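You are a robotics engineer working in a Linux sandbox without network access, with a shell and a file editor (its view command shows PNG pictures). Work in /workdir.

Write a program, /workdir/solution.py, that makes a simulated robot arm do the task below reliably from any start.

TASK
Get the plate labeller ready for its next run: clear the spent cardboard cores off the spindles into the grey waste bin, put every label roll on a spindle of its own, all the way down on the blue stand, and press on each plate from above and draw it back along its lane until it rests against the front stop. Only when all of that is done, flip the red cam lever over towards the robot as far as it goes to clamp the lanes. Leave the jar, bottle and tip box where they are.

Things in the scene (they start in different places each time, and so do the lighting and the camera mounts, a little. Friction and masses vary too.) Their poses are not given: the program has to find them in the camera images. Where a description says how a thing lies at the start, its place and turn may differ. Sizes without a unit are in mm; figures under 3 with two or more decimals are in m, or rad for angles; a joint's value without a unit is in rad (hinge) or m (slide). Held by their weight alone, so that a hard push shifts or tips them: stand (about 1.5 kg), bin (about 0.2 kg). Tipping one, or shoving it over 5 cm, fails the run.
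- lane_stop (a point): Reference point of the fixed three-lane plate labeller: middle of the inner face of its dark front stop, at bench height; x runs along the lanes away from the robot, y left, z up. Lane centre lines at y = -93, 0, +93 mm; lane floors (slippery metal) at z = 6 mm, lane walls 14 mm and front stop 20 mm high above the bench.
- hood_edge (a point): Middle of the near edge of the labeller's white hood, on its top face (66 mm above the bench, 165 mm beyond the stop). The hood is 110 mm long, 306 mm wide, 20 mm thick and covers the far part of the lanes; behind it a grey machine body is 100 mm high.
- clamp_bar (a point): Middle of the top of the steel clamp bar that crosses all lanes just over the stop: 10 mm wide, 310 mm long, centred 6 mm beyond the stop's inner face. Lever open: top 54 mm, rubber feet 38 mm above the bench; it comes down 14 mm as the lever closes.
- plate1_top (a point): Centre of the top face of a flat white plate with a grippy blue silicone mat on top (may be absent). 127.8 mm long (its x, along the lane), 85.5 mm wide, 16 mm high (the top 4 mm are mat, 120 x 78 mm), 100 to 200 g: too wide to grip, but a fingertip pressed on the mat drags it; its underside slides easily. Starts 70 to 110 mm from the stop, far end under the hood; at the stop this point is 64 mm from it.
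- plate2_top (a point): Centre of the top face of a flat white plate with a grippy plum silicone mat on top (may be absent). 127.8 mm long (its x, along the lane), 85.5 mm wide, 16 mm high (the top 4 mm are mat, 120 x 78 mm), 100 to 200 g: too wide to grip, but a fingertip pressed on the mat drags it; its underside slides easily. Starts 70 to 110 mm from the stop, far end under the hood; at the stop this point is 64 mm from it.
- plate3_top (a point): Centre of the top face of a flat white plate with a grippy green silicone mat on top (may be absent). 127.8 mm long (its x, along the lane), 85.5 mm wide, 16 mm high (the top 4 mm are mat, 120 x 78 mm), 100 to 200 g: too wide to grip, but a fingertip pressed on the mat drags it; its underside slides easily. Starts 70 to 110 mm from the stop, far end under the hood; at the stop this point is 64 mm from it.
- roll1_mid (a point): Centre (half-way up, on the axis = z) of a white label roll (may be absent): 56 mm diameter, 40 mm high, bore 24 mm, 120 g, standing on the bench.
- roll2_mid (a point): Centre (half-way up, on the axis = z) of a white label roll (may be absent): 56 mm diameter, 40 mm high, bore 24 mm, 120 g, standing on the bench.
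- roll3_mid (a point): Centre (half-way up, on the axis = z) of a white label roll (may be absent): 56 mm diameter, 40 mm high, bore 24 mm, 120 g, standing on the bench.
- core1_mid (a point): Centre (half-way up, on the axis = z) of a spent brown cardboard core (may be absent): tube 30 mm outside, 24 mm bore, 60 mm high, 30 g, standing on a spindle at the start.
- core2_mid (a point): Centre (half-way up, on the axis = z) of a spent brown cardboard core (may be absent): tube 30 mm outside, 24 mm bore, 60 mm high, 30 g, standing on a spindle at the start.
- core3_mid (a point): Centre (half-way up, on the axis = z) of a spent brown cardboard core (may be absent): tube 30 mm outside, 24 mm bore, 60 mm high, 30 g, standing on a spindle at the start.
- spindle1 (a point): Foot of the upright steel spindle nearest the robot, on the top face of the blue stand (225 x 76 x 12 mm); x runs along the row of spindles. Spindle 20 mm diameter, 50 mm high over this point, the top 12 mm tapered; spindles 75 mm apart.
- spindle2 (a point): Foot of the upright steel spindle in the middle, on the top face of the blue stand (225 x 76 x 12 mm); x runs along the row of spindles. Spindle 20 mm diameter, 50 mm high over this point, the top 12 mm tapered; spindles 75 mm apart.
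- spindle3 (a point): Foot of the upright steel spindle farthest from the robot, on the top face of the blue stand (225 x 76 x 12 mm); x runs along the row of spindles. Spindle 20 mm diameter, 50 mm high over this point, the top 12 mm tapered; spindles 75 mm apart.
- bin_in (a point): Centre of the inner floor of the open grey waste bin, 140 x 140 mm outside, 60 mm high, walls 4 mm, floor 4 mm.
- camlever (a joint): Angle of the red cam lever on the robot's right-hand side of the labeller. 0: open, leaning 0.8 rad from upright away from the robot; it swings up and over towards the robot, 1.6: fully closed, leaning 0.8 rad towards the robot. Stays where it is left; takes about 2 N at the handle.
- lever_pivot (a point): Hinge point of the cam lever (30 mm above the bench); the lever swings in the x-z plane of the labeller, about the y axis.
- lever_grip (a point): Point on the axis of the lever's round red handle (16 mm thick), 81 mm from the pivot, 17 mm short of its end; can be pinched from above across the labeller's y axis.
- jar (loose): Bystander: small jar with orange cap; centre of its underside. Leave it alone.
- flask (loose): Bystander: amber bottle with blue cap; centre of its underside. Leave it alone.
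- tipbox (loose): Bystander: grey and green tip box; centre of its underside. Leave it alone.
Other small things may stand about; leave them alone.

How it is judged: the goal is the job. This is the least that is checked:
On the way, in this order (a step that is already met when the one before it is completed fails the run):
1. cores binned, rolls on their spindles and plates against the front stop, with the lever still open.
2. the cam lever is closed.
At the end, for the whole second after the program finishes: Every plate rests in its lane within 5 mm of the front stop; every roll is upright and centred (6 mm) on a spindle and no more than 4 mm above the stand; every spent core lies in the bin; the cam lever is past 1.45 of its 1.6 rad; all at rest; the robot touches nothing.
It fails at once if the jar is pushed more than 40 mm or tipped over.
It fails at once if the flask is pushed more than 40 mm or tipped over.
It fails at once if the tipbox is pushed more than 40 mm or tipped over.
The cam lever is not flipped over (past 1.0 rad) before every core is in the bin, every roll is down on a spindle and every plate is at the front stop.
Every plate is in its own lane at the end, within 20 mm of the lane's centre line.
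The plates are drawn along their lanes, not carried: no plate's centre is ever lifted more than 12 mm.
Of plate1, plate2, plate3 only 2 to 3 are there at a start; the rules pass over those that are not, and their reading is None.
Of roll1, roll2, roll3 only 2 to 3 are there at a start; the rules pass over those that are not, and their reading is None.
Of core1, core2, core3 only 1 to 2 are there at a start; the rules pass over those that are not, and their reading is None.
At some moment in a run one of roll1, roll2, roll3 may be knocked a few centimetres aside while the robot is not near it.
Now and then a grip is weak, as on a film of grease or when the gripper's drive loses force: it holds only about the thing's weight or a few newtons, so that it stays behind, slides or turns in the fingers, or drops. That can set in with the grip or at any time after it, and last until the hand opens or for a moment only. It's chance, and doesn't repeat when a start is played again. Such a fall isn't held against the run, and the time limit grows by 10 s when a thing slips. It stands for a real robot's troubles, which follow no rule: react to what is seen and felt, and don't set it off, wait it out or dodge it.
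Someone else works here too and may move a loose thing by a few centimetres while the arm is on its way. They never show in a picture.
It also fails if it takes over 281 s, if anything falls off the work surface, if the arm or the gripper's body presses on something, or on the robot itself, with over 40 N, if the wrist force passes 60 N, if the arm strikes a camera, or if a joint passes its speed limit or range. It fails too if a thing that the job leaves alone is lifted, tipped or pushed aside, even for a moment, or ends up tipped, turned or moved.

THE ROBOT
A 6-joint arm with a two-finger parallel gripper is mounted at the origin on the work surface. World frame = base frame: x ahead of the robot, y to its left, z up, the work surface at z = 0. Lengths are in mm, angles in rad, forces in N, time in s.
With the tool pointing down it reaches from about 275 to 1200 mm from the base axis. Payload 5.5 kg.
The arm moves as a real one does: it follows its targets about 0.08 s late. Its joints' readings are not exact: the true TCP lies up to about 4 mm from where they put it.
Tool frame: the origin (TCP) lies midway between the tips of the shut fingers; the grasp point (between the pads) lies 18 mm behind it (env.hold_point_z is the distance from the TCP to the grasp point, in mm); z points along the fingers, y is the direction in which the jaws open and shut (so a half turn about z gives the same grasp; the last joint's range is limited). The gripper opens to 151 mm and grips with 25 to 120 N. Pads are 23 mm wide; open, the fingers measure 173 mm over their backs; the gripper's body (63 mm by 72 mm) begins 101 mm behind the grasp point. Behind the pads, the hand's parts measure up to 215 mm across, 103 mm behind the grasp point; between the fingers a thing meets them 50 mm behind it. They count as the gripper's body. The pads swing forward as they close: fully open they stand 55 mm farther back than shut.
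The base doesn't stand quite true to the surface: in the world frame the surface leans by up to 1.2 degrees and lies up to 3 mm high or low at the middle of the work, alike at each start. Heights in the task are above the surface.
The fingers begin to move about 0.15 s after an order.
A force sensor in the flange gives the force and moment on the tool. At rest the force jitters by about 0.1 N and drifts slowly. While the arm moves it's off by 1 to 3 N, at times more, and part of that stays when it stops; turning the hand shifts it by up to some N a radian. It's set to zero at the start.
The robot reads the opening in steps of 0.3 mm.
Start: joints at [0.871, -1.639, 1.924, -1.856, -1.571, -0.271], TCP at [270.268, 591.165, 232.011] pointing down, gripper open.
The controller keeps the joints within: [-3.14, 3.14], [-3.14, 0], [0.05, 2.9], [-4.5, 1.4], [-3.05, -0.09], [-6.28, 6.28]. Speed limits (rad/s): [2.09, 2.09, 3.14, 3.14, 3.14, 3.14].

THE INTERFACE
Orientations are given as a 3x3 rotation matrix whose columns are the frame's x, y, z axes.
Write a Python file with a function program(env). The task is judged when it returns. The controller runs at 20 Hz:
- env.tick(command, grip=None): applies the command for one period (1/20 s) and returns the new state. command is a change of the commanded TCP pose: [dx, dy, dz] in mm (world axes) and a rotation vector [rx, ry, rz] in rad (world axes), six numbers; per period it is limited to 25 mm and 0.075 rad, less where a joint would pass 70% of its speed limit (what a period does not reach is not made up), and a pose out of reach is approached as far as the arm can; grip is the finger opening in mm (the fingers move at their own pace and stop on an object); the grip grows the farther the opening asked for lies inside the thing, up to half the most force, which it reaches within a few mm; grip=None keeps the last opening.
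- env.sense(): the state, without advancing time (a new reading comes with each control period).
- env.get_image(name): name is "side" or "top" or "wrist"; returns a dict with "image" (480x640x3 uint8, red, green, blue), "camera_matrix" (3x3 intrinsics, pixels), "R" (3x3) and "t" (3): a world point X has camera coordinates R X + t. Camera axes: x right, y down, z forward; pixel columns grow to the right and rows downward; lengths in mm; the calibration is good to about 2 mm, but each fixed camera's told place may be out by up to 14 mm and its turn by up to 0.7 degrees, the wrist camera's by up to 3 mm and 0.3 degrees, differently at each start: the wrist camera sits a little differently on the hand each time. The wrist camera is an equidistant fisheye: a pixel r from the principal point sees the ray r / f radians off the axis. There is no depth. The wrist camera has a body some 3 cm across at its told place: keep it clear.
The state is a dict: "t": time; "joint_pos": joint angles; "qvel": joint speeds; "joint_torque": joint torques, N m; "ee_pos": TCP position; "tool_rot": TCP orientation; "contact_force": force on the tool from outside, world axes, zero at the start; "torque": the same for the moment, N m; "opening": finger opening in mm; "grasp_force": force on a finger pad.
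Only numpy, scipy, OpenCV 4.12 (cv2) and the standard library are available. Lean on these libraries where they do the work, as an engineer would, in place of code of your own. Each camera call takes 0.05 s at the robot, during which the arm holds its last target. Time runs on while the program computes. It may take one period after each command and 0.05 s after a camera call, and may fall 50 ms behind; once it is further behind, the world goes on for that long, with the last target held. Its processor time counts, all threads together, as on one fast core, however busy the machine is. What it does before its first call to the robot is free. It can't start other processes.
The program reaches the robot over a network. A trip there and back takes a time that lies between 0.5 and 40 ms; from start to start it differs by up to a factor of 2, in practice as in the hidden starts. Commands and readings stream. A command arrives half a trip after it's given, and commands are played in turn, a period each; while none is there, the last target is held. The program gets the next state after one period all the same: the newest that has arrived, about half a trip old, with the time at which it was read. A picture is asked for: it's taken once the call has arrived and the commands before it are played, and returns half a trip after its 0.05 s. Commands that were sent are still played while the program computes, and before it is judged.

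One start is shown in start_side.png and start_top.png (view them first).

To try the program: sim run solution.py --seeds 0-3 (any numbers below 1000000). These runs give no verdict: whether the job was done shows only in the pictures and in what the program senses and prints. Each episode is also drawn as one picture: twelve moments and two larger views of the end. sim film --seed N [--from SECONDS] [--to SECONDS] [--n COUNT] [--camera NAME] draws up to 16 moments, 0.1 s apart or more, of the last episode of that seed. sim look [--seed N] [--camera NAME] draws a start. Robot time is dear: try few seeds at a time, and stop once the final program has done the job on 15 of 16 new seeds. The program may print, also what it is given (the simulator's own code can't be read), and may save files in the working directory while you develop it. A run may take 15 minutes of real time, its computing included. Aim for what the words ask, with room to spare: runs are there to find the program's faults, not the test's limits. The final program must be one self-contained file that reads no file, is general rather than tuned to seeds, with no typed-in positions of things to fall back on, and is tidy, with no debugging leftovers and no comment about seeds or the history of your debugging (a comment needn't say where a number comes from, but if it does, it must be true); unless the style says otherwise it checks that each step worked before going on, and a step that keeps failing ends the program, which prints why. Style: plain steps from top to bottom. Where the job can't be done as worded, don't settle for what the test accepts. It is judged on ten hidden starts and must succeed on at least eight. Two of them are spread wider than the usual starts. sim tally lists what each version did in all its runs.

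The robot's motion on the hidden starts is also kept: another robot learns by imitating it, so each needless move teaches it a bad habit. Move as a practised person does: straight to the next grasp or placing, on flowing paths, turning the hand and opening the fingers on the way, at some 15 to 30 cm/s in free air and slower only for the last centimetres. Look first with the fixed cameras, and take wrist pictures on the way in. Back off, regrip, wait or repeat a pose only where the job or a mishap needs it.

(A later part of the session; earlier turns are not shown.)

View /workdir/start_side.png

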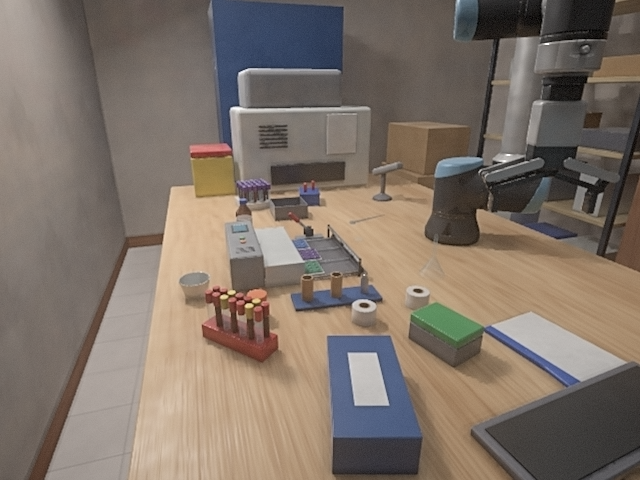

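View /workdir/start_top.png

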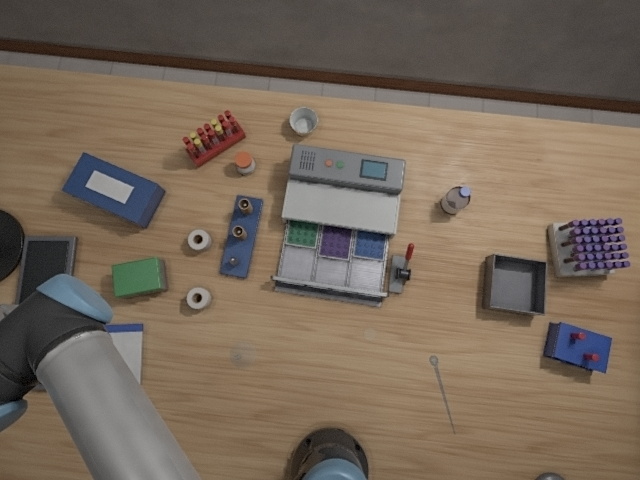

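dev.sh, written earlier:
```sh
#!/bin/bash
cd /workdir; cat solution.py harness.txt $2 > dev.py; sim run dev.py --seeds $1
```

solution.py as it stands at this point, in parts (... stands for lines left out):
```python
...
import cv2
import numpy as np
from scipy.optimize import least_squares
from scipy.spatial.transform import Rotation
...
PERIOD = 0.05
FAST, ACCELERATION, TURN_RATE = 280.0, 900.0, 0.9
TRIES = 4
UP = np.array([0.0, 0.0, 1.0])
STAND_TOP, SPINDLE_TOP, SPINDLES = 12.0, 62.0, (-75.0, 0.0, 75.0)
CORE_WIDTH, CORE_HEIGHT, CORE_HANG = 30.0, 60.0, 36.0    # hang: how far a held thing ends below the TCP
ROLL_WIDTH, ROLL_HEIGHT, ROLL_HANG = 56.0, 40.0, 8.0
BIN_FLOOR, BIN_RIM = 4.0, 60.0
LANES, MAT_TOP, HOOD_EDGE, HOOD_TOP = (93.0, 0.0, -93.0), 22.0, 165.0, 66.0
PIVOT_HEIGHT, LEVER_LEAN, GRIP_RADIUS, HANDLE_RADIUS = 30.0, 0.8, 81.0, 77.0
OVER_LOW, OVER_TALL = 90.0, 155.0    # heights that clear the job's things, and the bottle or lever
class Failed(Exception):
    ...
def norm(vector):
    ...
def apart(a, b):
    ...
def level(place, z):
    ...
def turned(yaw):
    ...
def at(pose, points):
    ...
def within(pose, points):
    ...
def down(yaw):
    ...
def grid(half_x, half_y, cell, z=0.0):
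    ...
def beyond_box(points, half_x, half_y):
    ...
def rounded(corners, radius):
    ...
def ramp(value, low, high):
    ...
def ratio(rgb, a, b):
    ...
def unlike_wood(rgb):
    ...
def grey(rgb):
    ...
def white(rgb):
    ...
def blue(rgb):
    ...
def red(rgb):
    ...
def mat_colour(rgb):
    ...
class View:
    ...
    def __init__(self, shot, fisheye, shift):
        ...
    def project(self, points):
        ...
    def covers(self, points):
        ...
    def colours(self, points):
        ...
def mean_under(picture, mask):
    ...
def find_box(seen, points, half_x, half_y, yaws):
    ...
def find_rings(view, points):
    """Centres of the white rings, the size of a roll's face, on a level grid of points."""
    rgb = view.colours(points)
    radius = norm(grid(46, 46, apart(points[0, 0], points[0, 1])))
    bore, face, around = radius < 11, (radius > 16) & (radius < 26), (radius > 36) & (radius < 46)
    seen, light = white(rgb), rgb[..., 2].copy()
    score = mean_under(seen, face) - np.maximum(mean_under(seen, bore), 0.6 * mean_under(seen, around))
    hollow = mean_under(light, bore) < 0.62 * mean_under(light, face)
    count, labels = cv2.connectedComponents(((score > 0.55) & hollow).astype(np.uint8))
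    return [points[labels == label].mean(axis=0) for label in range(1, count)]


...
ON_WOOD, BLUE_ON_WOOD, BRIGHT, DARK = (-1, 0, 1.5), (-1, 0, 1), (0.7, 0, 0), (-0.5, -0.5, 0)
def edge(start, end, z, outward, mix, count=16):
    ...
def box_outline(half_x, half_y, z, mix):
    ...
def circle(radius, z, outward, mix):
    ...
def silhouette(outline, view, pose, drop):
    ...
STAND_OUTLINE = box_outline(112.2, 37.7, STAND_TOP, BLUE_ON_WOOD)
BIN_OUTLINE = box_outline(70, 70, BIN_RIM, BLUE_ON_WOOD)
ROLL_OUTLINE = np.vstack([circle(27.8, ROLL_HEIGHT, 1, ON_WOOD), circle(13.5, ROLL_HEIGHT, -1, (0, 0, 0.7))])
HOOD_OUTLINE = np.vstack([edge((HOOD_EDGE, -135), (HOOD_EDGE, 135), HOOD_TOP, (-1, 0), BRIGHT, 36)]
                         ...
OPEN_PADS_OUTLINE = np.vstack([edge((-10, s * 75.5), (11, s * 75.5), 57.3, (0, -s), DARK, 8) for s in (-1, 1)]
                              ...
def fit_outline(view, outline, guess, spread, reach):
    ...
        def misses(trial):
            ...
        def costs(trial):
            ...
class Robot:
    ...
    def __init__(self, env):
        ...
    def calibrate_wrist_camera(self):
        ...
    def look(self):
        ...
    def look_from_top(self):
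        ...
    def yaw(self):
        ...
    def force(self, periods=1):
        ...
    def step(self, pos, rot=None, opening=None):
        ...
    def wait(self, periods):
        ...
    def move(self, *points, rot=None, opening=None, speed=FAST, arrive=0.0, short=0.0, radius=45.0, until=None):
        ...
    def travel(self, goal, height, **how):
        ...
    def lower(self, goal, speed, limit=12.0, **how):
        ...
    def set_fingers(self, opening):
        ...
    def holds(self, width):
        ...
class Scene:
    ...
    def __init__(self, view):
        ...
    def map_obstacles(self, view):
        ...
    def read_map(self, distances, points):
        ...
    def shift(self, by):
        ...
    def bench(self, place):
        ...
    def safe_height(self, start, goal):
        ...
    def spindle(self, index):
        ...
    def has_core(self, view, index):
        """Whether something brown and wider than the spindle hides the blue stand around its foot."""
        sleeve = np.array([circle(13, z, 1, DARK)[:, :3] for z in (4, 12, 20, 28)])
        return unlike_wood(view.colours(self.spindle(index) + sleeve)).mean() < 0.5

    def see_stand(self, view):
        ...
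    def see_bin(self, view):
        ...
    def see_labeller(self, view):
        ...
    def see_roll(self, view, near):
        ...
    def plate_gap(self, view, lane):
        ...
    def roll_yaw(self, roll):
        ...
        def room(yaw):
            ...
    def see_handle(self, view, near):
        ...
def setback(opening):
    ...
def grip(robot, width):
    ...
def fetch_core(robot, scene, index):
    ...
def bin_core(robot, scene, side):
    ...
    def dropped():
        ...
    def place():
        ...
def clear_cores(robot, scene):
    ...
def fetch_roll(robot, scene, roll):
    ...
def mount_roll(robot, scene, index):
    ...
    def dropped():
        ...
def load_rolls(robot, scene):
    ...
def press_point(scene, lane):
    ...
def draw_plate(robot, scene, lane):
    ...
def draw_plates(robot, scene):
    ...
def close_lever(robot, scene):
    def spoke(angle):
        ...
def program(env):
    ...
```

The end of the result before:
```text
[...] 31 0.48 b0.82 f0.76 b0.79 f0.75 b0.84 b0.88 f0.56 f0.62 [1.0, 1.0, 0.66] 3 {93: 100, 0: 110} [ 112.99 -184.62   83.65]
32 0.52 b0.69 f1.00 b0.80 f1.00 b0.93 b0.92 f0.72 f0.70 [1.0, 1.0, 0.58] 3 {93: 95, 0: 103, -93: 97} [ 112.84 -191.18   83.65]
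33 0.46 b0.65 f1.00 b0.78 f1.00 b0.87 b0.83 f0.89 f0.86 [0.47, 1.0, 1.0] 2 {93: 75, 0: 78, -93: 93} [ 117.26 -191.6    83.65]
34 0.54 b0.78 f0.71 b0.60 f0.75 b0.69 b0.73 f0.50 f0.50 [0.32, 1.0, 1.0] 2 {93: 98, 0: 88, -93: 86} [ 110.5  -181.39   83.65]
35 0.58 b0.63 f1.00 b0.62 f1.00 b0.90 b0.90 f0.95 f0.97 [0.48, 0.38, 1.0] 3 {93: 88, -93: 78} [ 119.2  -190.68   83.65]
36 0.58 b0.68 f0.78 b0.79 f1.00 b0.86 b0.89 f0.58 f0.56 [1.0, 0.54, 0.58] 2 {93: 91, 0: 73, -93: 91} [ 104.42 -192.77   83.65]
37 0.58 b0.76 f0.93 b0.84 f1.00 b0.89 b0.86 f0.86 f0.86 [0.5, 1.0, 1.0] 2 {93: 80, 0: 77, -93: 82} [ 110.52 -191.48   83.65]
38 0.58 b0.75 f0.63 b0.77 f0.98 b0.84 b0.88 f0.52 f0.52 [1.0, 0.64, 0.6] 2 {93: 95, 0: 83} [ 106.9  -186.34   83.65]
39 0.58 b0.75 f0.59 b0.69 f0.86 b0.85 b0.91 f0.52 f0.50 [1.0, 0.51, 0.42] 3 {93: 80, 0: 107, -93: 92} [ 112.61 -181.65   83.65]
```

```bash
cd /workdir; cat > t6.py <<'E'
import pickle,glob,time,sys
from solution import *
np.set_printoptions(precision=2,suppress=True,linewidth=170)
d=pickle.load(open(sorted(glob.glob('data/start*'))[0],'rb'))
C=[]
for k in range(40):
    im=cv2.imread(f'looks/top_{k}.png');v=View(dict(d['top'],image=im[:,:,::-1]),False,np.zeros(3));s=Scene(v)
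    sl=np.array([circle(13, z, 1, DARK)[:, :3] for z in (4, 12, 20, 28)])
    ref=np.median(ratio(v.colours(at(s.stand,grid(105,30,5,12))),2,0))
    tk=[ratio(v.colours(s.spindle(i)+sl),2,0).mean() for i in range(3)]
    C+=[(t+.4)/(ref+.4) for t in tk]
    points=s.area+40*UP;rgb=v.colours(points)
    radius = norm(grid(46, 46, 4))
    bore, face, around = radius < 11, (radius > 16) & (radius < 26), (radius > 36) & (radius < 46)
    seen, light = white(rgb), rgb[..., 2].copy()
    score = mean_under(seen, face) - np.maximum(mean_under(seen, bore), 0.6 * mean_under(seen, around))
    h=mean_under(light, bore)/mean_under(light, face)
    n,l=cv2.connectedComponents((score>.45).astype('u1'));o=[]
    for i in range(1,n):
        m=l==i;p=points[m].mean(0);sh=fit_outline(v,ROLL_OUTLINE,np.r_[p[:2],0,0],(5,5,.2,1e-4),7)[1]
        o.append(f'({score[m].max():.2f} {h[m].min():.2f} {sh:.2f})')
    print(k,round(ref,2),*sorted(o)[::-1])
print(np.sort(C))
E
python3 t6.py
```

```text
0 0.53 (0.98 0.19 1.00) (0.97 0.26 0.95) (0.53 0.65 0.38) (0.50 1.34 0.22) (0.49 0.57 0.39) (0.48 0.85 0.50) (0.48 0.78 0.30) (0.48 0.59 0.25) (0.46 0.74 0.23) (0.45 1.10 0.17)
1 0.47 (0.97 0.27 0.73) (0.95 0.26 0.83) (0.95 0.17 0.81) (0.53 0.60 0.33) (0.52 0.88 0.50) (0.49 0.86 0.34) (0.48 0.61 0.41) (0.47 1.11 0.17) (0.46 1.09 0.30)
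2 0.5 (0.99 0.19 0.77) (0.99 0.15 1.00) (0.98 0.11 1.00) (0.55 0.75 0.28) (0.51 0.82 0.52) (0.47 0.78 0.33) (0.47 0.78 0.23)
3 0.45 (0.98 0.16 1.00) (0.96 0.25 0.86) (0.94 0.21 1.00) (0.54 0.67 0.31) (0.51 0.56 0.22) (0.49 0.88 0.25) (0.49 0.87 0.50) (0.49 0.78 0.30) (0.49 0.58 0.27) (0.47 1.10 0.17)
4 0.45 (0.98 0.22 0.81) (0.91 0.25 0.88) (0.59 0.56 0.33) (0.54 0.56 0.33) (0.50 0.81 0.38) (0.48 0.86 0.47) (0.47 0.56 0.23) (0.46 0.80 0.25) (0.46 0.78 0.30)
5 0.52 (0.99 0.17 0.98) (0.98 0.24 0.91) (0.98 0.17 1.00) (0.49 0.87 0.50) (0.49 0.87 0.33) (0.49 0.72 0.31) (0.48 1.33 0.25) (0.45 0.61 0.20)
6 0.27 (0.99 0.27 0.97) (0.98 0.28 0.95) (0.50 0.84 0.48) (0.49 0.73 0.17) (0.47 0.62 0.38) (0.45 0.67 0.27)
7 0.43 (1.00 0.15 1.00) (0.99 0.16 0.88) (0.97 0.16 0.97) (0.54 0.78 0.31) (0.50 1.12 0.16) (0.48 0.89 0.50)
8 0.52 (0.99 0.19 0.89) (0.93 0.18 0.86) (0.56 0.70 0.30) (0.55 0.57 0.31) (0.53 0.53 0.25) (0.50 0.86 0.44) (0.47 0.89 0.41)
9 0.45 (0.96 0.29 0.83) (0.96 0.17 0.88) (0.55 0.67 0.31) (0.50 0.86 0.50) (0.50 0.64 0.31) (0.49 0.86 0.45) (0.48 0.69 0.16) (0.47 0.85 0.42) (0.47 0.69 0.34) (0.45 0.58 0.47)
10 0.36 (0.98 0.24 1.00) (0.96 0.25 1.00) (0.95 0.22 0.80) (0.53 0.84 0.48) (0.50 0.59 0.28) (0.48 1.07 0.14) (0.48 0.60 0.36) (0.46 0.83 0.23) (0.46 0.58 0.31)
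11 0.45 (0.93 0.26 0.67) (0.90 0.22 0.80) (0.58 0.57 0.36) (0.53 0.75 0.30) (0.51 0.84 0.50) (0.47 1.11 0.16) (0.47 0.87 0.30) (0.47 0.56 0.50) (0.46 0.80 0.41) (0.46 0.60 0.30) (0.45 0.69 0.34)
12 0.4 (0.97 0.21 0.88) (0.97 0.17 0.92) (0.93 0.19 0.97) (0.51 0.61 0.34) (0.50 0.50 0.38) (0.49 0.99 0.12) (0.48 0.81 0.50) (0.46 1.32 0.22) (0.46 0.58 0.38) (0.45 0.84 0.31)
13 0.32 (0.98 0.25 1.00) (0.95 0.29 0.89) (0.95 0.24 1.00) (0.55 1.04 0.16) (0.50 1.31 0.25) (0.50 0.69 0.11) (0.49 1.05 0.22) (0.49 0.85 0.48) (0.49 0.68 0.41) (0.47 1.09 0.20)
14 0.49 (0.97 0.19 0.77) (0.96 0.16 0.92) (0.56 1.07 0.22) (0.55 0.71 0.44) (0.53 0.61 0.38) (0.51 0.61 0.36) (0.46 0.75 0.17)
15 0.22 (0.99 0.27 0.97) (0.98 0.30 0.92) (0.96 0.32 1.00) (0.50 0.63 0.20) (0.48 0.62 0.25) (0.47 0.91 0.39) (0.46 1.02 0.20)
16 0.55 (0.98 0.14 0.94) (0.97 0.26 0.89) (0.93 0.34 0.89) (0.54 0.59 0.19) (0.50 0.83 0.50) (0.47 0.44 0.45) (0.46 1.27 0.14) (0.46 0.61 0.38)
17 0.3 (0.98 0.25 1.00) (0.94 0.36 0.80) (0.59 0.64 0.42) (0.51 1.32 0.17) (0.51 0.64 0.19) (0.47 0.85 0.50) (0.46 0.73 0.38) (0.46 0.69 0.25) (0.46 0.65 0.44) (0.46 0.65 0.22)
18 0.49 (0.97 0.22 0.72) (0.91 0.23 0.72) (0.55 0.57 0.38) (0.52 1.42 0.23) (0.52 0.84 0.34) (0.52 0.68 0.34) (0.50 0.85 0.48) (0.48 1.06 0.16) (0.48 0.86 0.50) (0.48 0.62 0.30) (0.47 0.74 0.20)
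19 0.35 (0.98 0.15 0.95) (0.93 0.29 0.88) (0.51 1.12 0.22) (0.50 0.85 0.48) (0.49 0.60 0.30) (0.47 0.63 0.36) (0.45 0.64 0.28)
20 0.5 (0.95 0.30 0.88) (0.85 0.38 0.88) (0.51 0.75 0.38) (0.48 0.87 0.50) (0.47 0.62 0.23) (0.46 0.87 0.34) (0.45 0.64 0.22)
21 0.29 (1.00 0.26 1.00) (0.99 0.29 1.00) (0.97 0.25 0.91) (0.52 0.77 0.25) (0.50 0.56 0.39) (0.48 0.99 0.25) (0.48 0.92 0.50) (0.48 0.78 0.22) (0.46 0.99 0.22) (0.46 0.59 0.31)
22 0.4 (1.00 0.21 1.00) (1.00 0.15 1.00) (0.96 0.26 0.94) (0.56 0.77 0.33) (0.54 1.21 0.27) (0.52 0.74 0.20) (0.48 1.11 0.20) (0.48 0.54 0.20) (0.47 0.86 0.50) (0.46 0.83 0.31) (0.45 1.02 0.17) (0.45 1.00 0.16) (0.45 0.56 0.25)
23 0.45 (0.95 0.20 0.89) (0.93 0.23 0.88) (0.52 0.68 0.14) (0.49 0.86 0.50) (0.49 0.59 0.38) (0.49 0.58 0.31) (0.47 1.46 0.25)
24 0.35 (1.00 0.13 1.00) (0.96 0.36 0.83) (0.63 0.57 0.50) (0.53 1.13 0.19) (0.53 0.68 0.31) (0.50 0.87 0.52) (0.49 0.86 0.28)
25 0.24 (0.95 0.35 0.80) (0.94 0.33 0.83) (0.93 0.32 0.94) (0.55 0.66 0.41) (0.52 0.68 0.28) (0.52 0.61 0.34) (0.51 1.10 0.22) (0.51 0.75 0.31) (0.51 0.65 0.33) (0.50 1.10 0.20) (0.46 0.85 0.39)
26 0.37 (0.99 0.22 1.00) (0.94 0.23 1.00) (0.88 0.33 0.77) (0.54 0.68 0.39) (0.53 0.59 0.48) (0.48 0.87 0.50) (0.48 0.85 0.31) (0.46 0.77 0.38)
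27 0.41 (0.97 0.15 0.92) (0.94 0.20 0.88) (0.51 0.78 0.36) (0.50 1.16 0.14) (0.48 0.60 0.31) (0.47 0.58 0.36) (0.47 0.48 0.47) (0.45 0.92 0.41)
28 0.41 (1.00 0.23 0.77) (0.97 0.22 0.77) (0.59 0.56 0.28) (0.54 0.55 0.27) (0.49 0.63 0.23) (0.48 0.89 0.50)
29 0.41 (1.00 0.19 1.00) (1.00 0.16 1.00) (0.55 0.67 0.28) (0.53 0.65 0.36) (0.50 0.85 0.42) (0.49 1.35 0.12) (0.47 0.90 0.50) (0.46 0.59 0.33) (0.46 0.55 0.31) (0.46 0.50 0.52)
30 0.37 (0.98 0.27 0.91) (0.98 0.27 0.89) (0.96 0.17 1.00) (0.54 0.60 0.36) (0.52 1.02 0.20) (0.51 1.08 0.17) (0.51 0.57 0.45) (0.50 0.85 0.52) (0.48 1.29 0.20) (0.47 0.55 0.23)
31 0.55 (0.95 0.22 0.81) (0.91 0.19 0.92) (0.56 0.57 0.39) (0.53 0.70 0.38) (0.50 0.58 0.45) (0.49 0.80 0.25) (0.47 1.06 0.11) (0.46 0.62 0.23) (0.45 1.32 0.12)
32 0.38 (1.00 0.19 1.00) (1.00 0.17 1.00) (0.99 0.27 0.75) (0.59 1.13 0.16) (0.52 0.48 0.52) (0.50 0.66 0.52) (0.49 1.31 0.09) (0.48 0.85 0.50) (0.47 0.82 0.27) (0.47 0.70 0.30) (0.47 0.69 0.30) (0.46 0.70 0.17)
33 0.51 (1.00 0.21 0.98) (1.00 0.19 1.00) (0.52 0.69 0.36) (0.50 1.58 0.16) (0.49 0.82 0.30) (0.47 0.83 0.50) (0.47 0.67 0.38) (0.46 0.80 0.36) (0.45 0.88 0.47)
34 0.21 (0.95 0.33 0.91) (0.94 0.34 0.95) (0.51 0.67 0.30) (0.49 0.90 0.44) (0.49 0.66 0.30) (0.45 0.68 0.34)
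35 0.23 (1.00 0.35 0.95) (1.00 0.30 0.94) (0.98 0.34 0.94) (0.57 1.37 0.25) (0.45 0.90 0.30) (0.45 0.88 0.50) (0.45 0.86 0.28)
36 0.35 (1.00 0.19 0.94) (0.99 0.29 0.97) (0.50 0.74 0.38) (0.48 0.61 0.28) (0.46 1.00 0.14) (0.46 0.78 0.28)
37 0.44 (1.00 0.15 1.00) (1.00 0.14 1.00) (0.51 0.70 0.22) (0.49 1.33 0.14) (0.49 0.83 0.50) (0.49 0.80 0.23) (0.48 0.61 0.23)
38 0.39 (0.98 0.22 0.86) (0.96 0.23 0.95) (0.49 0.66 0.34) (0.48 1.06 0.14) (0.48 0.66 0.36) (0.47 0.88 0.50) (0.47 0.67 0.34) (0.45 0.64 0.28)
39 0.38 (0.99 0.18 0.88) (0.94 0.18 0.91) (0.93 0.15 1.00) (0.49 0.85 0.42) (0.47 0.64 0.30)
[0.19 0.22 0.22 0.23 0.23 0.23 0.23 0.25 0.25 0.25 0.26 0.26 0.26 0.26 0.26 0.26 0.26 0.27 0.27 0.27 0.27 0.27 0.28 0.28 0.28 0.28 0.28 0.28 0.29 0.29 0.29 0.29 0.29
 0.29 0.3  0.3  0.3  0.3  0.31 0.31 0.31 0.32 0.32 0.32 0.32 0.32 0.32 0.33 0.33 0.33 0.33 0.34 0.34 0.35 0.36 0.36 0.36 0.36 0.37 0.37 0.37 0.37 0.39 0.41 0.41 0.8
 0.81 0.82 0.82 0.83 0.83 0.83 0.83 0.84 0.85 0.85 0.85 0.86 0.86 0.86 0.86 0.86 0.86 0.87 0.87 0.87 0.88 0.88 0.88 0.88 0.89 0.89 0.89 0.89 0.89 0.9  0.9  0.9  0.91
 0.91 0.91 0.91 0.91 0.91 0.92 0.92 0.92 0.93 0.93 0.93 0.93 0.94 0.94 0.94 0.94 0.94 0.95 0.96 0.96 0.96]
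```

```bash
cd /workdir; cat > ed.py <<'E'
class Ed:
    def __enter__(s): s.s=open('/workdir/solution.py').read(); return s
    def __call__(s,a,b):
        assert s.s.count(a)==1,(s.s.count(a),a)
        s.s=s.s.replace(a,b)
    def __exit__(s,t,*a):
        if t is None: open('/workdir/solution.py','w').write(s.s)
E
python3 - <<'E'
from ed import Ed
with Ed() as rep:
    rep('''    rgb = view.colours(points)
    radius = norm(grid(46''','''    seen = white(view.colours(points))
    radius = norm(grid(46''')
    rep('''    seen, light = white(rgb), rgb[..., 2].copy()
''','')
    rep('''    hollow = mean_under(light, bore) < 0.62 * mean_under(light, face)
''','')
    rep('((score > 0.55) & hollow)','(score > 0.72)')
    rep('''        return unlike_wood(view.colours(self.spindle(index) + sleeve)).mean() < 0.5''','''        around = ratio(view.colours(self.spindle(index) + sleeve), 2, 0).mean()
        stand = np.percentile(ratio(view.colours(at(self.stand, grid(105, 30, 5.0, STAND_TOP))), 2, 0), 60)
        return around + 0.4 < 0.6 * (stand + 0.4)''')
E
./dev.sh 1
```

```text
seed 1: ran (3.75 s, 0.72 s of it while the program computed)
  peaks (forces smoothed over 0.04 s; joint_speed as a share of its limit): {'wrist_N': 3.28, 'joint_speed': 0.25}
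  printed:
    Traceback (most recent call last):
      File "/workdir/dev.py", line 740, in program
        try: _program(e)
             ~~~~~~~~^^^
      File "/workdir/dev.py", line 710, in program
        clear_cores(robot, scene)
        ~~~~~~~~~~~^^^^^^^^^^^^^^
      File "/workdir/dev.py", line 582, in clear_cores
        if not (fetch_core(robot, scene, index) and bin_core(robot, scene, 1 - 2 * number)):
                ~~~~~~~~~~^^^^^^^^^^^^^^^^^^^^^
      File "/workdir/dev.py", line 547, in fetch_core
        if not scene.see_stand(robot.look()):
               ~~~~~~~~~~~~~~~^^^^^^^^^^^^^^
      File "/workdir/dev.py", line 461, in see_stand
        pose, share = fits[fits[1][1] > fits[0][1] + 0.05]
                      ~~~~^^^^^^^^^^^^^^^^^^^^^^^^^^^^^^^^
    TypeError: list indices must be integers or slices, not numpy.bool
    
    /workdir/data/run_1799220291451378515.pkl
seed 1 drawn, picture: /workdir/pics/film_4_1.png
1 run
```

```bash
cd /workdir; sed -i 's/pose, share = fits\[fits\[1\]\[1\] > fits\[0\]\[1\] + 0.05\]/pose, share = fits[1] if fits[1][1] > fits[0][1] + 0.05 else fits[0]/' solution.py; wc -l solution.py; ./dev.sh 1
```

```text
715 solution.py
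seed 1: ran (20.98 s, 0.64 s of it while the program computed)
  peaks (forces smoothed over 0.04 s; joint_speed as a share of its limit): {'wrist_N': 14.59, 'joint_speed': 0.28}
  printed:
    Stopped: roll
    /workdir/data/run_1799220406061616002.pkl
seed 1 drawn, picture: /workdir/pics/film_5_1.png
1 run
```

```bash
cd /workdir; cat > show.py <<'E'
import pickle,glob,sys,cv2,numpy as np
np.set_printoptions(precision=1,suppress=True,linewidth=170)
def load(k=-1): return pickle.load(open(sorted(glob.glob('/workdir/data/run_*'))[k],'rb'))
def sheet(shots,name='m1.png',cols=4,sc=.75):
    ims=[]
    for i,(w,n,c,s) in enumerate(shots):
        im=cv2.resize(c['image'][:,:,::-1],None,fx=sc,fy=sc,interpolation=cv2.INTER_AREA);cv2.putText(im,f"{s['t']:.1f} {w[-50:]}",(3,14),0,.45,(0,0,255),1);ims.append(im)
    while len(ims)%cols: ims.append(ims[0]*0)
    cv2.imwrite(name,np.vstack([np.hstack(ims[i:i+cols]) for i in range(0,len(ims),cols)]))
if __name__=='__main__':
    log,shots=load(int(sys.argv[1]));a,b=map(float,sys.argv[2:4]);st=int(sys.argv[4]) if len(sys.argv)>4 else 1
    for w,c,g,s in log[::st]:
        if a<=s['t']<=b: print(f"{s['t']:.2f}",'/'.join(w.split('/')[1:-1])[-34:],c[:3],s['ee_pos'],s['contact_force'],f"{s['opening']:.1f} {s['grasp_force']:.0f}")
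    sheet([x for x in shots if a<=x[3]['t']<=b] or shots[:1])
E
python3 show.py -1 0 100 3
```

View /workdir/m1.png

```text
0.78 fetch_core/travel/move [ 0.7 -1.3 -0.2] [270.3 591.2 232. ] [-0.3  0.5  0. ] 150.9 0
0.93 fetch_core/travel/move [ 3.6 -6.9 -1. ] [272.9 586.2 231.3] [-1.7  2.2 -0.2] 148.9 0
1.08 fetch_core/travel/move [  6.1 -11.6  -1.7] [283.8 565.6 228.4] [-1.9  1.6  1. ] 130.8 0
1.23 fetch_core/travel/move [  6.1 -11.6  -1.7] [301.4 532.3 223.6] [-1.4  0.6 -0.2] 104.8 0
1.38 fetch_core/travel/move [  6.1 -11.6  -1.7] [319.8 497.3 218.6] [-0.2  0.6  0.7] 76.6 0
1.53 fetch_core/travel/move [  6.1 -11.6  -1.7] [338.2 462.4 213.6] [-3.1  0.6  0.3] 54.4 0
1.68 fetch_core/travel/move [  6.1 -11.6  -1.7] [356.6 427.5 208.6] [-4.1 -0.4 -0.1] 53.9 0
1.83 fetch_core/travel/move [  6.1 -11.6  -1.7] [374.9 392.5 203.6] [-4.3  0.1  2. ] 53.9 0
1.98 fetch_core/travel/move [  6.1 -11.6  -1.7] [393.3 357.6 198.6] [-5.5 -0.4  0.6] 53.9 0
2.13 fetch_core/travel/move [  5.9 -11.3  -1.6] [411.7 322.7 193.6] [-7.   1.8 -0.5] 53.9 0
2.37 fetch_core/move [ 4.5 -8.3 -3.1] [431.9 283.9 187.9] [-5.8  1.5  0.1] 53.9 0
2.52 fetch_core/move [  5.2  -9.2 -10.3] [442.9 265.  177.2] [-6.1  0.8  3.5] 53.9 0
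2.67 fetch_core/move [ 4.  -7.  -8.9] [457.9 238.  147.8] [-5.4 -0.2  1.4] 53.9 0
2.95 fetch_core/move [ 1.5 -2.6 -5.8] [471.5 212.8 116.1] [-7.1  0.4  0.8] 53.9 0
3.10 fetch_core/move [-0.7  1.2 -7. ] [473.9 210.1 103.3] [-5.5 -0.8  0.4] 53.9 0
3.25 fetch_core/lower/move [-0.2  0.4 -5.3] [472.  212.5  83.5] [-5.   0.8 -1.2] 53.9 0
3.40 fetch_core/lower/move [ 0.2 -0.3 -5.4] [471.3 213.8  67.3] [-5.6 -0.5  0.6] 53.9 0
3.55 fetch_core/lower/move [ 0.1 -0.2 -1.5] [471.6 213.   52.2] [-5.4  0.6 -1.6] 53.9 0
3.70 fetch_core/grip/set_fingers [0. 0. 0.] [471.7 212.6  47.4] [-5.8 -0.2 -0.7] 53.9 0
3.85 fetch_core/grip/set_fingers [0. 0. 0.] [471.9 212.6  47.4] [-5.7  0.5 -0.6] 35.7 0
4.00 fetch_core/grip/set_fingers [0. 0. 0.] [472.4 212.6  47.9] [-7.7  0.1  8.5] 26.5 60
4.15 bin_core/travel/move [0.  0.  5.6] [471.8 212.6  49.6] [-5.4  0.  -1.6] 26.5 60
4.30 bin_core/travel/move [ 0.   0.  12.4] [471.5 212.5  66.4] [-4.8  0.1 -2.4] 26.5 60
4.45 bin_core/travel/move [ 0.  0. 14.] [471.8 212.6 102.3] [-5.9 -0.4 -0.2] 26.5 60
4.60 bin_core/travel/move [ 0.4 -3.2 11.3] [472.2 212.3 144.4] [-4.7  0.4  1.2] 26.5 60
4.75 bin_core/travel/move [ 1.3 -9.7  4.4] [473.9 202.2 177.4] [-5.3  2.1  2.1] 26.5 60
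4.90 bin_core/travel/move [  1.9 -13.9   0. ] [477.9 172.8 190.4] [-6.1  1.6  0.7] 26.5 60
5.05 bin_core/travel/move [  1.9 -13.9   0. ] [483.1 131.8 191.1] [-7.2 -0.1 -0.5] 26.5 61
5.20 bin_core/travel/move [  1.9 -13.9   0. ] [488.6  90.  191. ] [-5.9  0.6 -0. ] 26.5 61
5.35 bin_core/travel/move [  1.9 -13.9   0. ] [494.2  48.3 191. ] [-6.  -1.5 -0.2] 26.5 61
5.50 bin_core/travel/move [  1.9 -13.9   0. ] [499.8   6.6 191. ] [-5.9 -0.7 -0.2] 26.5 61
5.65 bin_core/travel/move [  1.9 -13.9   0. ] [505.4 -35.  191. ] [-4.7  0.6 -1.8] 26.5 61
5.80 bin_core/travel/move [  1.9 -13.9   0. ] [511.  -76.7 191. ] [-5.3  0.1 -1. ] 26.5 61
5.95 bin_core/travel/move [  1.9 -13.9   0. ] [ 516.6 -118.5  191. ] [-7.1  0.6 -1.2] 26.5 60
6.10 bin_core/travel/move [  1.9 -13.9   0. ] [ 522.2 -160.1  191. ] [-6.2  0.8 -0.5] 26.5 60
6.25 bin_core/travel/move [  1.9 -13.9   0. ] [ 527.8 -201.8  191. ] [-5.8  1.4  0.5] 26.5 60
6.40 bin_core/travel/move [  1.9 -13.9   0. ] [ 533.4 -243.5  191. ] [-5.6  1.7  0.3] 26.5 60
6.55 bin_core/travel/move [  1.9 -13.9   0. ] [ 539.  -285.3  191. ] [-5.9  1.7  0.6] 26.5 60
6.70 bin_core/travel/move [  1.9 -13.9   0. ] [ 544.6 -327.   191.1] [-7.7 -2.3  0.5] 26.5 60
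6.85 bin_core/travel/move [ 1.1 -8.5 -5.3] [ 550.1 -367.7  189.4] [-5.6 -0.5  0.2] 26.5 60
7.00 bin_core/travel/move [  0.3  -2.  -10.9] [ 553.7 -393.8  173.2] [-5.6 -1.9  1.3] 26.5 61
7.23 bin_core/move [-0.2 -1.  -8.5] [ 553.8 -400.1  137.9] [-6.1  0.3 -1. ] 26.5 61
7.38 bin_core/move [-0.9 -4.  -8.5] [ 553.6 -405.5  119.1] [-6.4  0.1  0.2] 26.5 61
7.53 bin_core/lower/move [-0.1 -0.4 -7.6] [ 551.1 -414.4   93.2] [-6.  -0.9 -0.9] 26.5 61
7.68 bin_core/lower/move [ 0.2  0.8 -7.6] [ 550.7 -416.2   70.4] [-5.7 -1.7  0.5] 26.5 61
7.83 bin_core/lower/move [ 0.1  0.5 -3.1] [ 551.1 -414.    48.3] [-6.5  0.6 -0.6] 26.5 61
7.98 bin_core/set_fingers [0. 0. 0.] [ 551.2 -412.2   37.9] [-5.2 -0.3 -0.3] 26.5 61
8.13 bin_core/set_fingers [0. 0. 0.] [ 551.5 -412.4   37.6] [-5.3  0.   0.7] 36.9 0
8.28 fetch_core/travel/move [0. 0. 3.] [ 551.5 -412.3   38.1] [-5.8 -0.1 -0.1] 44.1 0
8.43 fetch_core/travel/move [ 0.   0.  10.1] [ 551.2 -412.1   48.6] [-5.3  0.2 -2.2] 53.3 0
8.58 fetch_core/travel/move [ 0.  0. 14.] [ 551.3 -412.1   78.7] [-5.6  1.1 -1.8] 53.9 0
8.73 fetch_core/travel/move [ 0.   0.4 13.9] [ 551.6 -412.5  120.3] [-4.6 -0.6 -0.8] 53.9 0
8.88 fetch_core/travel/move [0.8 6.6 7.1] [ 552.3 -409.   159.6] [-6.  -2.5  1.1] 53.9 0
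9.03 fetch_core/travel/move [ 1.6 13.7  0.7] [ 554.7 -388.6  181.1] [-5.9 -2.1  0.9] 53.9 0
9.18 fetch_core/travel/move [ 1.6 13.9  0. ] [ 558.9 -350.1  185.2] [-5.4  0.2  0.6] 53.9 0
9.33 fetch_core/travel/move [ 1.6 13.9  0. ] [ 563.6 -308.2  185.1] [-5.8 -0.7  0.2] 53.9 0
9.48 fetch_core/travel/move [ 1.6 13.9  0. ] [ 568.3 -266.5  185. ] [-5.8  0.  -0.6] 53.9 0
9.63 fetch_core/travel/move [ 1.6 13.9  0. ] [ 573.  -224.9  185. ] [-6.9 -0.7 -0.1] 53.9 0
9.78 fetch_core/travel/move [ 1.6 13.9  0. ] [ 577.8 -183.2  185. ] [-5.6 -1.3  1.2] 53.9 0
9.93 fetch_core/travel/move [ 1.6 13.9  0. ] [ 582.5 -141.5  185. ] [-5.3 -0.2 -0.6] 53.9 0
10.08 fetch_core/travel/move [ 1.6 13.9  0. ] [587.2 -99.9 185. ] [-4.  -0.4 -0. ] 53.9 0
10.23 fetch_core/travel/move [ 1.6 13.9  0. ] [592.  -58.2 185. ] [-5.4 -0.5  2. ] 53.9 0
10.38 fetch_core/travel/move [ 1.6 13.9  0. ] [596.7 -16.6 185. ] [-5.3 -0.4  0.3] 53.9 0
10.53 fetch_core/travel/move [ 1.6 13.9  0. ] [601.4  25.1 185. ] [-5.9 -0.7 -0.9] 53.9 0
10.68 fetch_core/travel/move [ 1.6 13.9  0. ] [606.2  66.8 185. ] [-6.3 -1.5  0.5] 53.9 0
10.83 fetch_core/travel/move [ 1.6 13.9  0. ] [610.9 108.4 185. ] [-7.1  1.4  0.5] 53.9 0
10.98 fetch_core/travel/move [ 1.5 13.  -1.5] [615.6 150.1 185. ] [-5.5 -0.6  1.1] 53.9 0
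11.13 fetch_core/travel/move [ 0.7  5.8 -7.9] [620.  186.2 179. ] [-5.7  1.8  1.2] 53.9 0
11.28 fetch_core/travel/move [  0.    0.1 -11.1] [622.1 203.8 154.7] [-5.   2.1  1.6] 53.9 0
11.51 fetch_core/move [-0.   0.  -6.6] [621.  206.2 116.8] [-5.8 -0.6 -1.3] 53.9 0
11.66 fetch_core/move [-0.1  0.2 -6.8] [622.  206.4 102.7] [-6.2 -1.   0.3] 53.9 0
11.81 fetch_core/lower/move [-0.   0.  -5.3] [621.6 206.8  83.4] [-5.7  0.  -0.2] 53.9 0
11.96 fetch_core/lower/move [ 0.  -0.  -5.3] [621.5 207.   67.1] [-4.9 -0.2  1. ] 53.9 0
12.11 fetch_core/lower/move [ 0.  -0.  -1.5] [621.4 206.8  52.1] [-5.5  0.2 -1.9] 53.9 0
12.26 fetch_core/grip/set_fingers [0. 0. 0.] [621.3 206.8  47.3] [-5.8  0.5  0.2] 53.9 0
12.41 fetch_core/grip/set_fingers [0. 0. 0.] [621.6 206.8  47.3] [-5.9 -0.   0.5] 35.7 0
12.56 fetch_core/grip/set_fingers [0. 0. 0.] [622.  206.8  47.8] [-6.9 -0.   6.7] 25.6 60
12.71 bin_core/travel/move [0.  0.  5.6] [621.4 206.8  49.5] [-5.8 -0.3 -0.8] 25.6 61
12.86 bin_core/travel/move [ 0.   0.  12.4] [621.  206.8  66.2] [-5.8  0.2 -2.5] 25.6 61
13.01 bin_core/travel/move [ 0.  0. 14.] [621.4 206.8 102. ] [-5.8 -1.4  0.6] 25.6 61
13.16 bin_core/travel/move [-0.6 -3.1 11.4] [621.7 206.5 144.1] [-6.6  1.4  0.2] 25.6 61
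13.31 bin_core/travel/move [-1.9 -9.5  4.4] [620.1 196.7 177.4] [-4.3  2.8  0.9] 25.6 61
13.46 bin_core/travel/move [ -2.7 -13.7   0. ] [614.4 167.6 190.4] [-5.5  0.1  1.2] 25.6 61
13.61 bin_core/travel/move [ -2.7 -13.7   0. ] [606.  127.  191.1] [-5.6 -0.6 -0.5] 25.6 61
13.76 bin_core/travel/move [ -2.7 -13.7   0. ] [597.8  85.8 191. ] [-4.6  0.  -0.1] 25.6 61
13.91 bin_core/travel/move [ -2.7 -13.7   0. ] [589.7  44.6 191. ] [-5.  -0.4 -0.6] 25.6 61
14.06 bin_core/travel/move [ -2.7 -13.7   0. ] [581.5   3.4 191. ] [-5.5  0.1 -0.3] 25.6 61
14.21 bin_core/travel/move [ -2.7 -13.7   0. ] [573.3 -37.9 191. ] [-5.6 -0.3  0.9] 25.6 61
14.36 bin_core/travel/move [ -2.7 -13.7   0. ] [565.2 -79.1 191. ] [-6.6  0.3 -0.2] 25.6 61
14.51 bin_core/travel/move [ -2.7 -13.7   0. ] [ 557.1 -120.2  191. ] [-5.6  1.3 -1.5] 25.6 61
14.66 bin_core/travel/move [ -2.7 -13.7   0. ] [ 548.9 -161.5  191. ] [-4.9 -0.1 -0.3] 25.6 61
14.81 bin_core/travel/move [ -2.7 -13.7   0. ] [ 540.8 -202.7  191. ] [-5.4  0.2 -1. ] 25.6 61
14.96 bin_core/travel/move [ -2.7 -13.7   0. ] [ 532.6 -243.9  191. ] [-6.2 -1.1 -0.8] 25.6 61
15.11 bin_core/travel/move [ -2.7 -13.7   0. ] [ 524.5 -285.1  191. ] [-5.8 -1.1  0.1] 25.6 61
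15.26 bin_core/travel/move [ -2.7 -13.7   0. ] [ 516.3 -326.3  191. ] [-5.7  1.1 -1. ] 25.6 61
15.41 bin_core/travel/move [ -2.1 -10.6  -3.7] [ 508.3 -367.4  190.6] [-4.9 -0.7  1.5] 25.6 61
15.56 bin_core/travel/move [ -0.8  -3.9 -10.3] [ 502.3 -398.5  179.5] [-6.  -2.2  1.6] 25.6 61
15.71 bin_core/travel/move [ 0.   0.  -6.6] [ 499.8 -409.7  151.5] [-6.4 -1.1 -1.9] 25.6 61
15.93 bin_core/move [ 1.8  0.4 -9.8] [ 500.7 -410.4  126.7] [-6.  -0.4  2.6] 25.6 61
16.08 bin_core/lower/move [ 0.5  0.1 -7.5] [ 504.8 -409.1  100.3] [-5.8 -1.1 -1.5] 25.6 61
16.23 bin_core/lower/move [-0.2 -0.1 -7.6] [ 506.8 -408.7   77.3] [-5.8  0.8 -0.4] 25.6 61
16.38 bin_core/lower/move [-0.4 -0.1 -5.7] [ 506.2 -408.8   54.7] [-5.2  0.  -0.3] 25.6 61
16.53 bin_core/set_fingers [0. 0. 0.] [ 504.9 -408.6   39.1] [-6.1  0.5 -1.6] 25.6 61
16.68 bin_core/set_fingers [0. 0. 0.] [ 504.9 -408.9   37.1] [-5.9  0.1  0.4] 28.2 10
16.83 fetch_roll/travel/move [0.  0.  1.5] [ 505.  -409.1   37.3] [-5.9 -0.1 -0. ] 44.1 0
16.98 fetch_roll/travel/move [0.  0.  7.7] [ 504.8 -408.7   42.5] [-6.3 -0.5 -0.6] 46.7 0
17.13 fetch_roll/travel/move [-0.7  0.2 13.5] [ 504.8 -408.7   65.7] [-5.8  0.9 -1.3] 70.3 0
17.28 fetch_roll/travel/move [-6.6  2.3  6.6] [ 500.8 -407.9  101.5] [-3.4 -1.3  1. ] 78.0 0
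17.43 fetch_roll/travel/move [-13.1   4.5   0.4] [ 480.3 -401.   121.8] [-4.1 -0.9  1. ] 78.0 0
17.58 fetch_roll/travel/move [-13.1   4.5   0. ] [ 443.4 -388.3  125.3] [-5.1  0.2 -0.1] 78.0 0
17.73 fetch_roll/travel/move [-9.4  3.2 -4. ] [ 404.4 -374.9  124.3] [-6.1  1.2  1.2] 78.0 0
17.88 fetch_roll/travel/move [-2.2  0.7 -8.3] [ 377.2 -365.7  112.3] [-6.4  1.   2. ] 78.0 0
18.11 fetch_roll/move [-0.1 -1.1 -7.5] [ 369.1 -362.8   88.3] [-4.7  0.1  2.7] 78.0 0
18.26 fetch_roll/move [ 0.1 -1.8 -7.4] [ 368.8 -365.8   68.5] [-4.7  0.5  0.7] 78.0 0
18.41 fetch_roll/lower/move [ 0.1 -1.  -5.4] [ 368.9 -370.7   46.8] [-4.6 -0.8 -0.6] 78.0 0
18.56 fetch_roll/lower/move [-0.   0.2 -5.5] [ 369.1 -373.6   29.5] [-6.  -0.8  0.1] 78.0 0
18.71 fetch_roll/lower/move [-0.   0.3 -2.9] [ 369.1 -373.2   13.1] [-5.3 -1.6 -0.5] 78.0 0
18.86 fetch_roll/grip/set_fingers [0. 0. 0.] [ 368.8 -372.     4. ] [-5.6 -0.2 -0.1] 78.0 0
19.01 fetch_roll/grip/set_fingers [0. 0. 0.] [ 369.  -372.2    3.5] [-5.5 -0.8  0.3] 67.7 0
19.16 fetch_roll/grip/set_fingers [0. 0. 0.] [ 369.3 -372.8    4.1] [-6.1  0.5  9.2] 53.6 62
19.31 mount_roll/move [0.  0.  5.6] [ 368.9 -372.1    5.7] [-4.9 -0.2 -2.9] 53.6 63
19.46 mount_roll/move [ 0.   0.  12.4] [ 368.7 -371.7   22.4] [-4.9 -0.6 -2.4] 53.9 32
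19.61 mount_roll/move [ 0.3  1.5 13.3] [ 368.9 -372.1   58.2] [-6.3 -0.6 -1. ] 54.4 6
```

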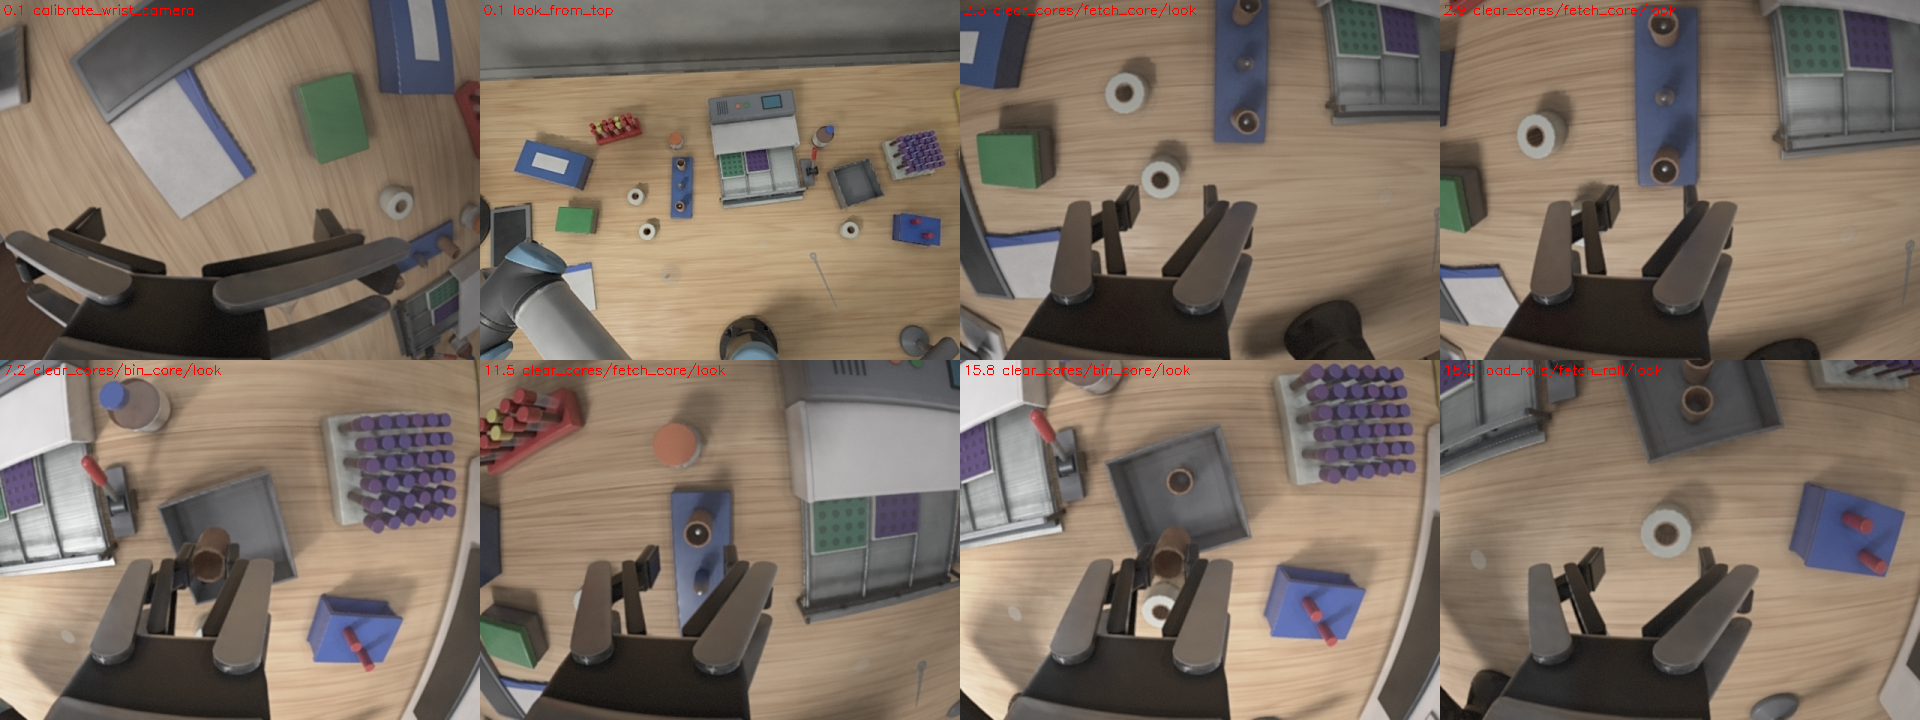

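```bash
cd /workdir; python3 show.py -1 18.9 100 1; sim film --seed 1 --from 19.2 --to 21 --n 12 --camera wrist
```

```text
18.91 fetch_roll/grip/set_fingers [0. 0. 0.] [ 368.9 -372.     3.5] [-5.4 -0.7 -0. ] 78.0 0
18.96 fetch_roll/grip/set_fingers [0. 0. 0.] [ 368.9 -372.2    3.5] [-5.2 -0.8  0.1] 75.5 0
19.01 fetch_roll/grip/set_fingers [0. 0. 0.] [ 369.  -372.2    3.5] [-5.5 -0.8  0.3] 67.7 0
19.06 fetch_roll/grip/set_fingers [0. 0. 0.] [ 369.  -372.3    3.5] [-5.5 -0.7  0.1] 59.6 0
19.11 fetch_roll/grip/set_fingers [0. 0. 0.] [ 369.1 -372.6    3.9] [-4.4 -1.3 13.1] 53.6 62
19.16 fetch_roll/grip/set_fingers [0. 0. 0.] [ 369.3 -372.8    4.1] [-6.1  0.5  9.2] 53.6 62
19.21 mount_roll/move [0.  0.  1.5] [ 369.3 -372.8    4.1] [-5.8  0.1  7.7] 53.6 62
19.26 mount_roll/move [0. 0. 3.] [ 369.1 -372.5    4.4] [-5.3 -0.6 -2.3] 53.6 63
19.31 mount_roll/move [0.  0.  5.6] [ 368.9 -372.1    5.7] [-4.9 -0.2 -2.9] 53.6 63
19.36 mount_roll/move [0.  0.  7.9] [ 368.8 -371.8    9. ] [-5.  -0.1 -3.7] 53.6 63
19.41 mount_roll/move [ 0.   0.  10.1] [ 368.7 -371.7   14.5] [-5.5 -0.9 -3.4] 52.7 69
19.46 mount_roll/move [ 0.   0.  12.4] [ 368.7 -371.7   22.4] [-4.9 -0.6 -2.4] 53.9 32
19.51 mount_roll/move [ 0.   0.  13.9] [ 368.7 -371.8   32.5] [-5.3  0.7 -3. ] 54.4 11
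19.56 mount_roll/move [ 0.  0. 14.] [ 368.8 -371.9   44.7] [-5.3 -0.3 -2.6] 54.4 9
19.61 mount_roll/move [ 0.3  1.5 13.3] [ 368.9 -372.1   58.2] [-6.3 -0.6 -1. ] 54.4 6
19.66 mount_roll/move [ 0.7  3.7 10.6] [ 369.1 -371.8   72. ] [-7.6 -1.5  0.7] 46.9 0
picture: /workdir/pics/part_0_1.png
```

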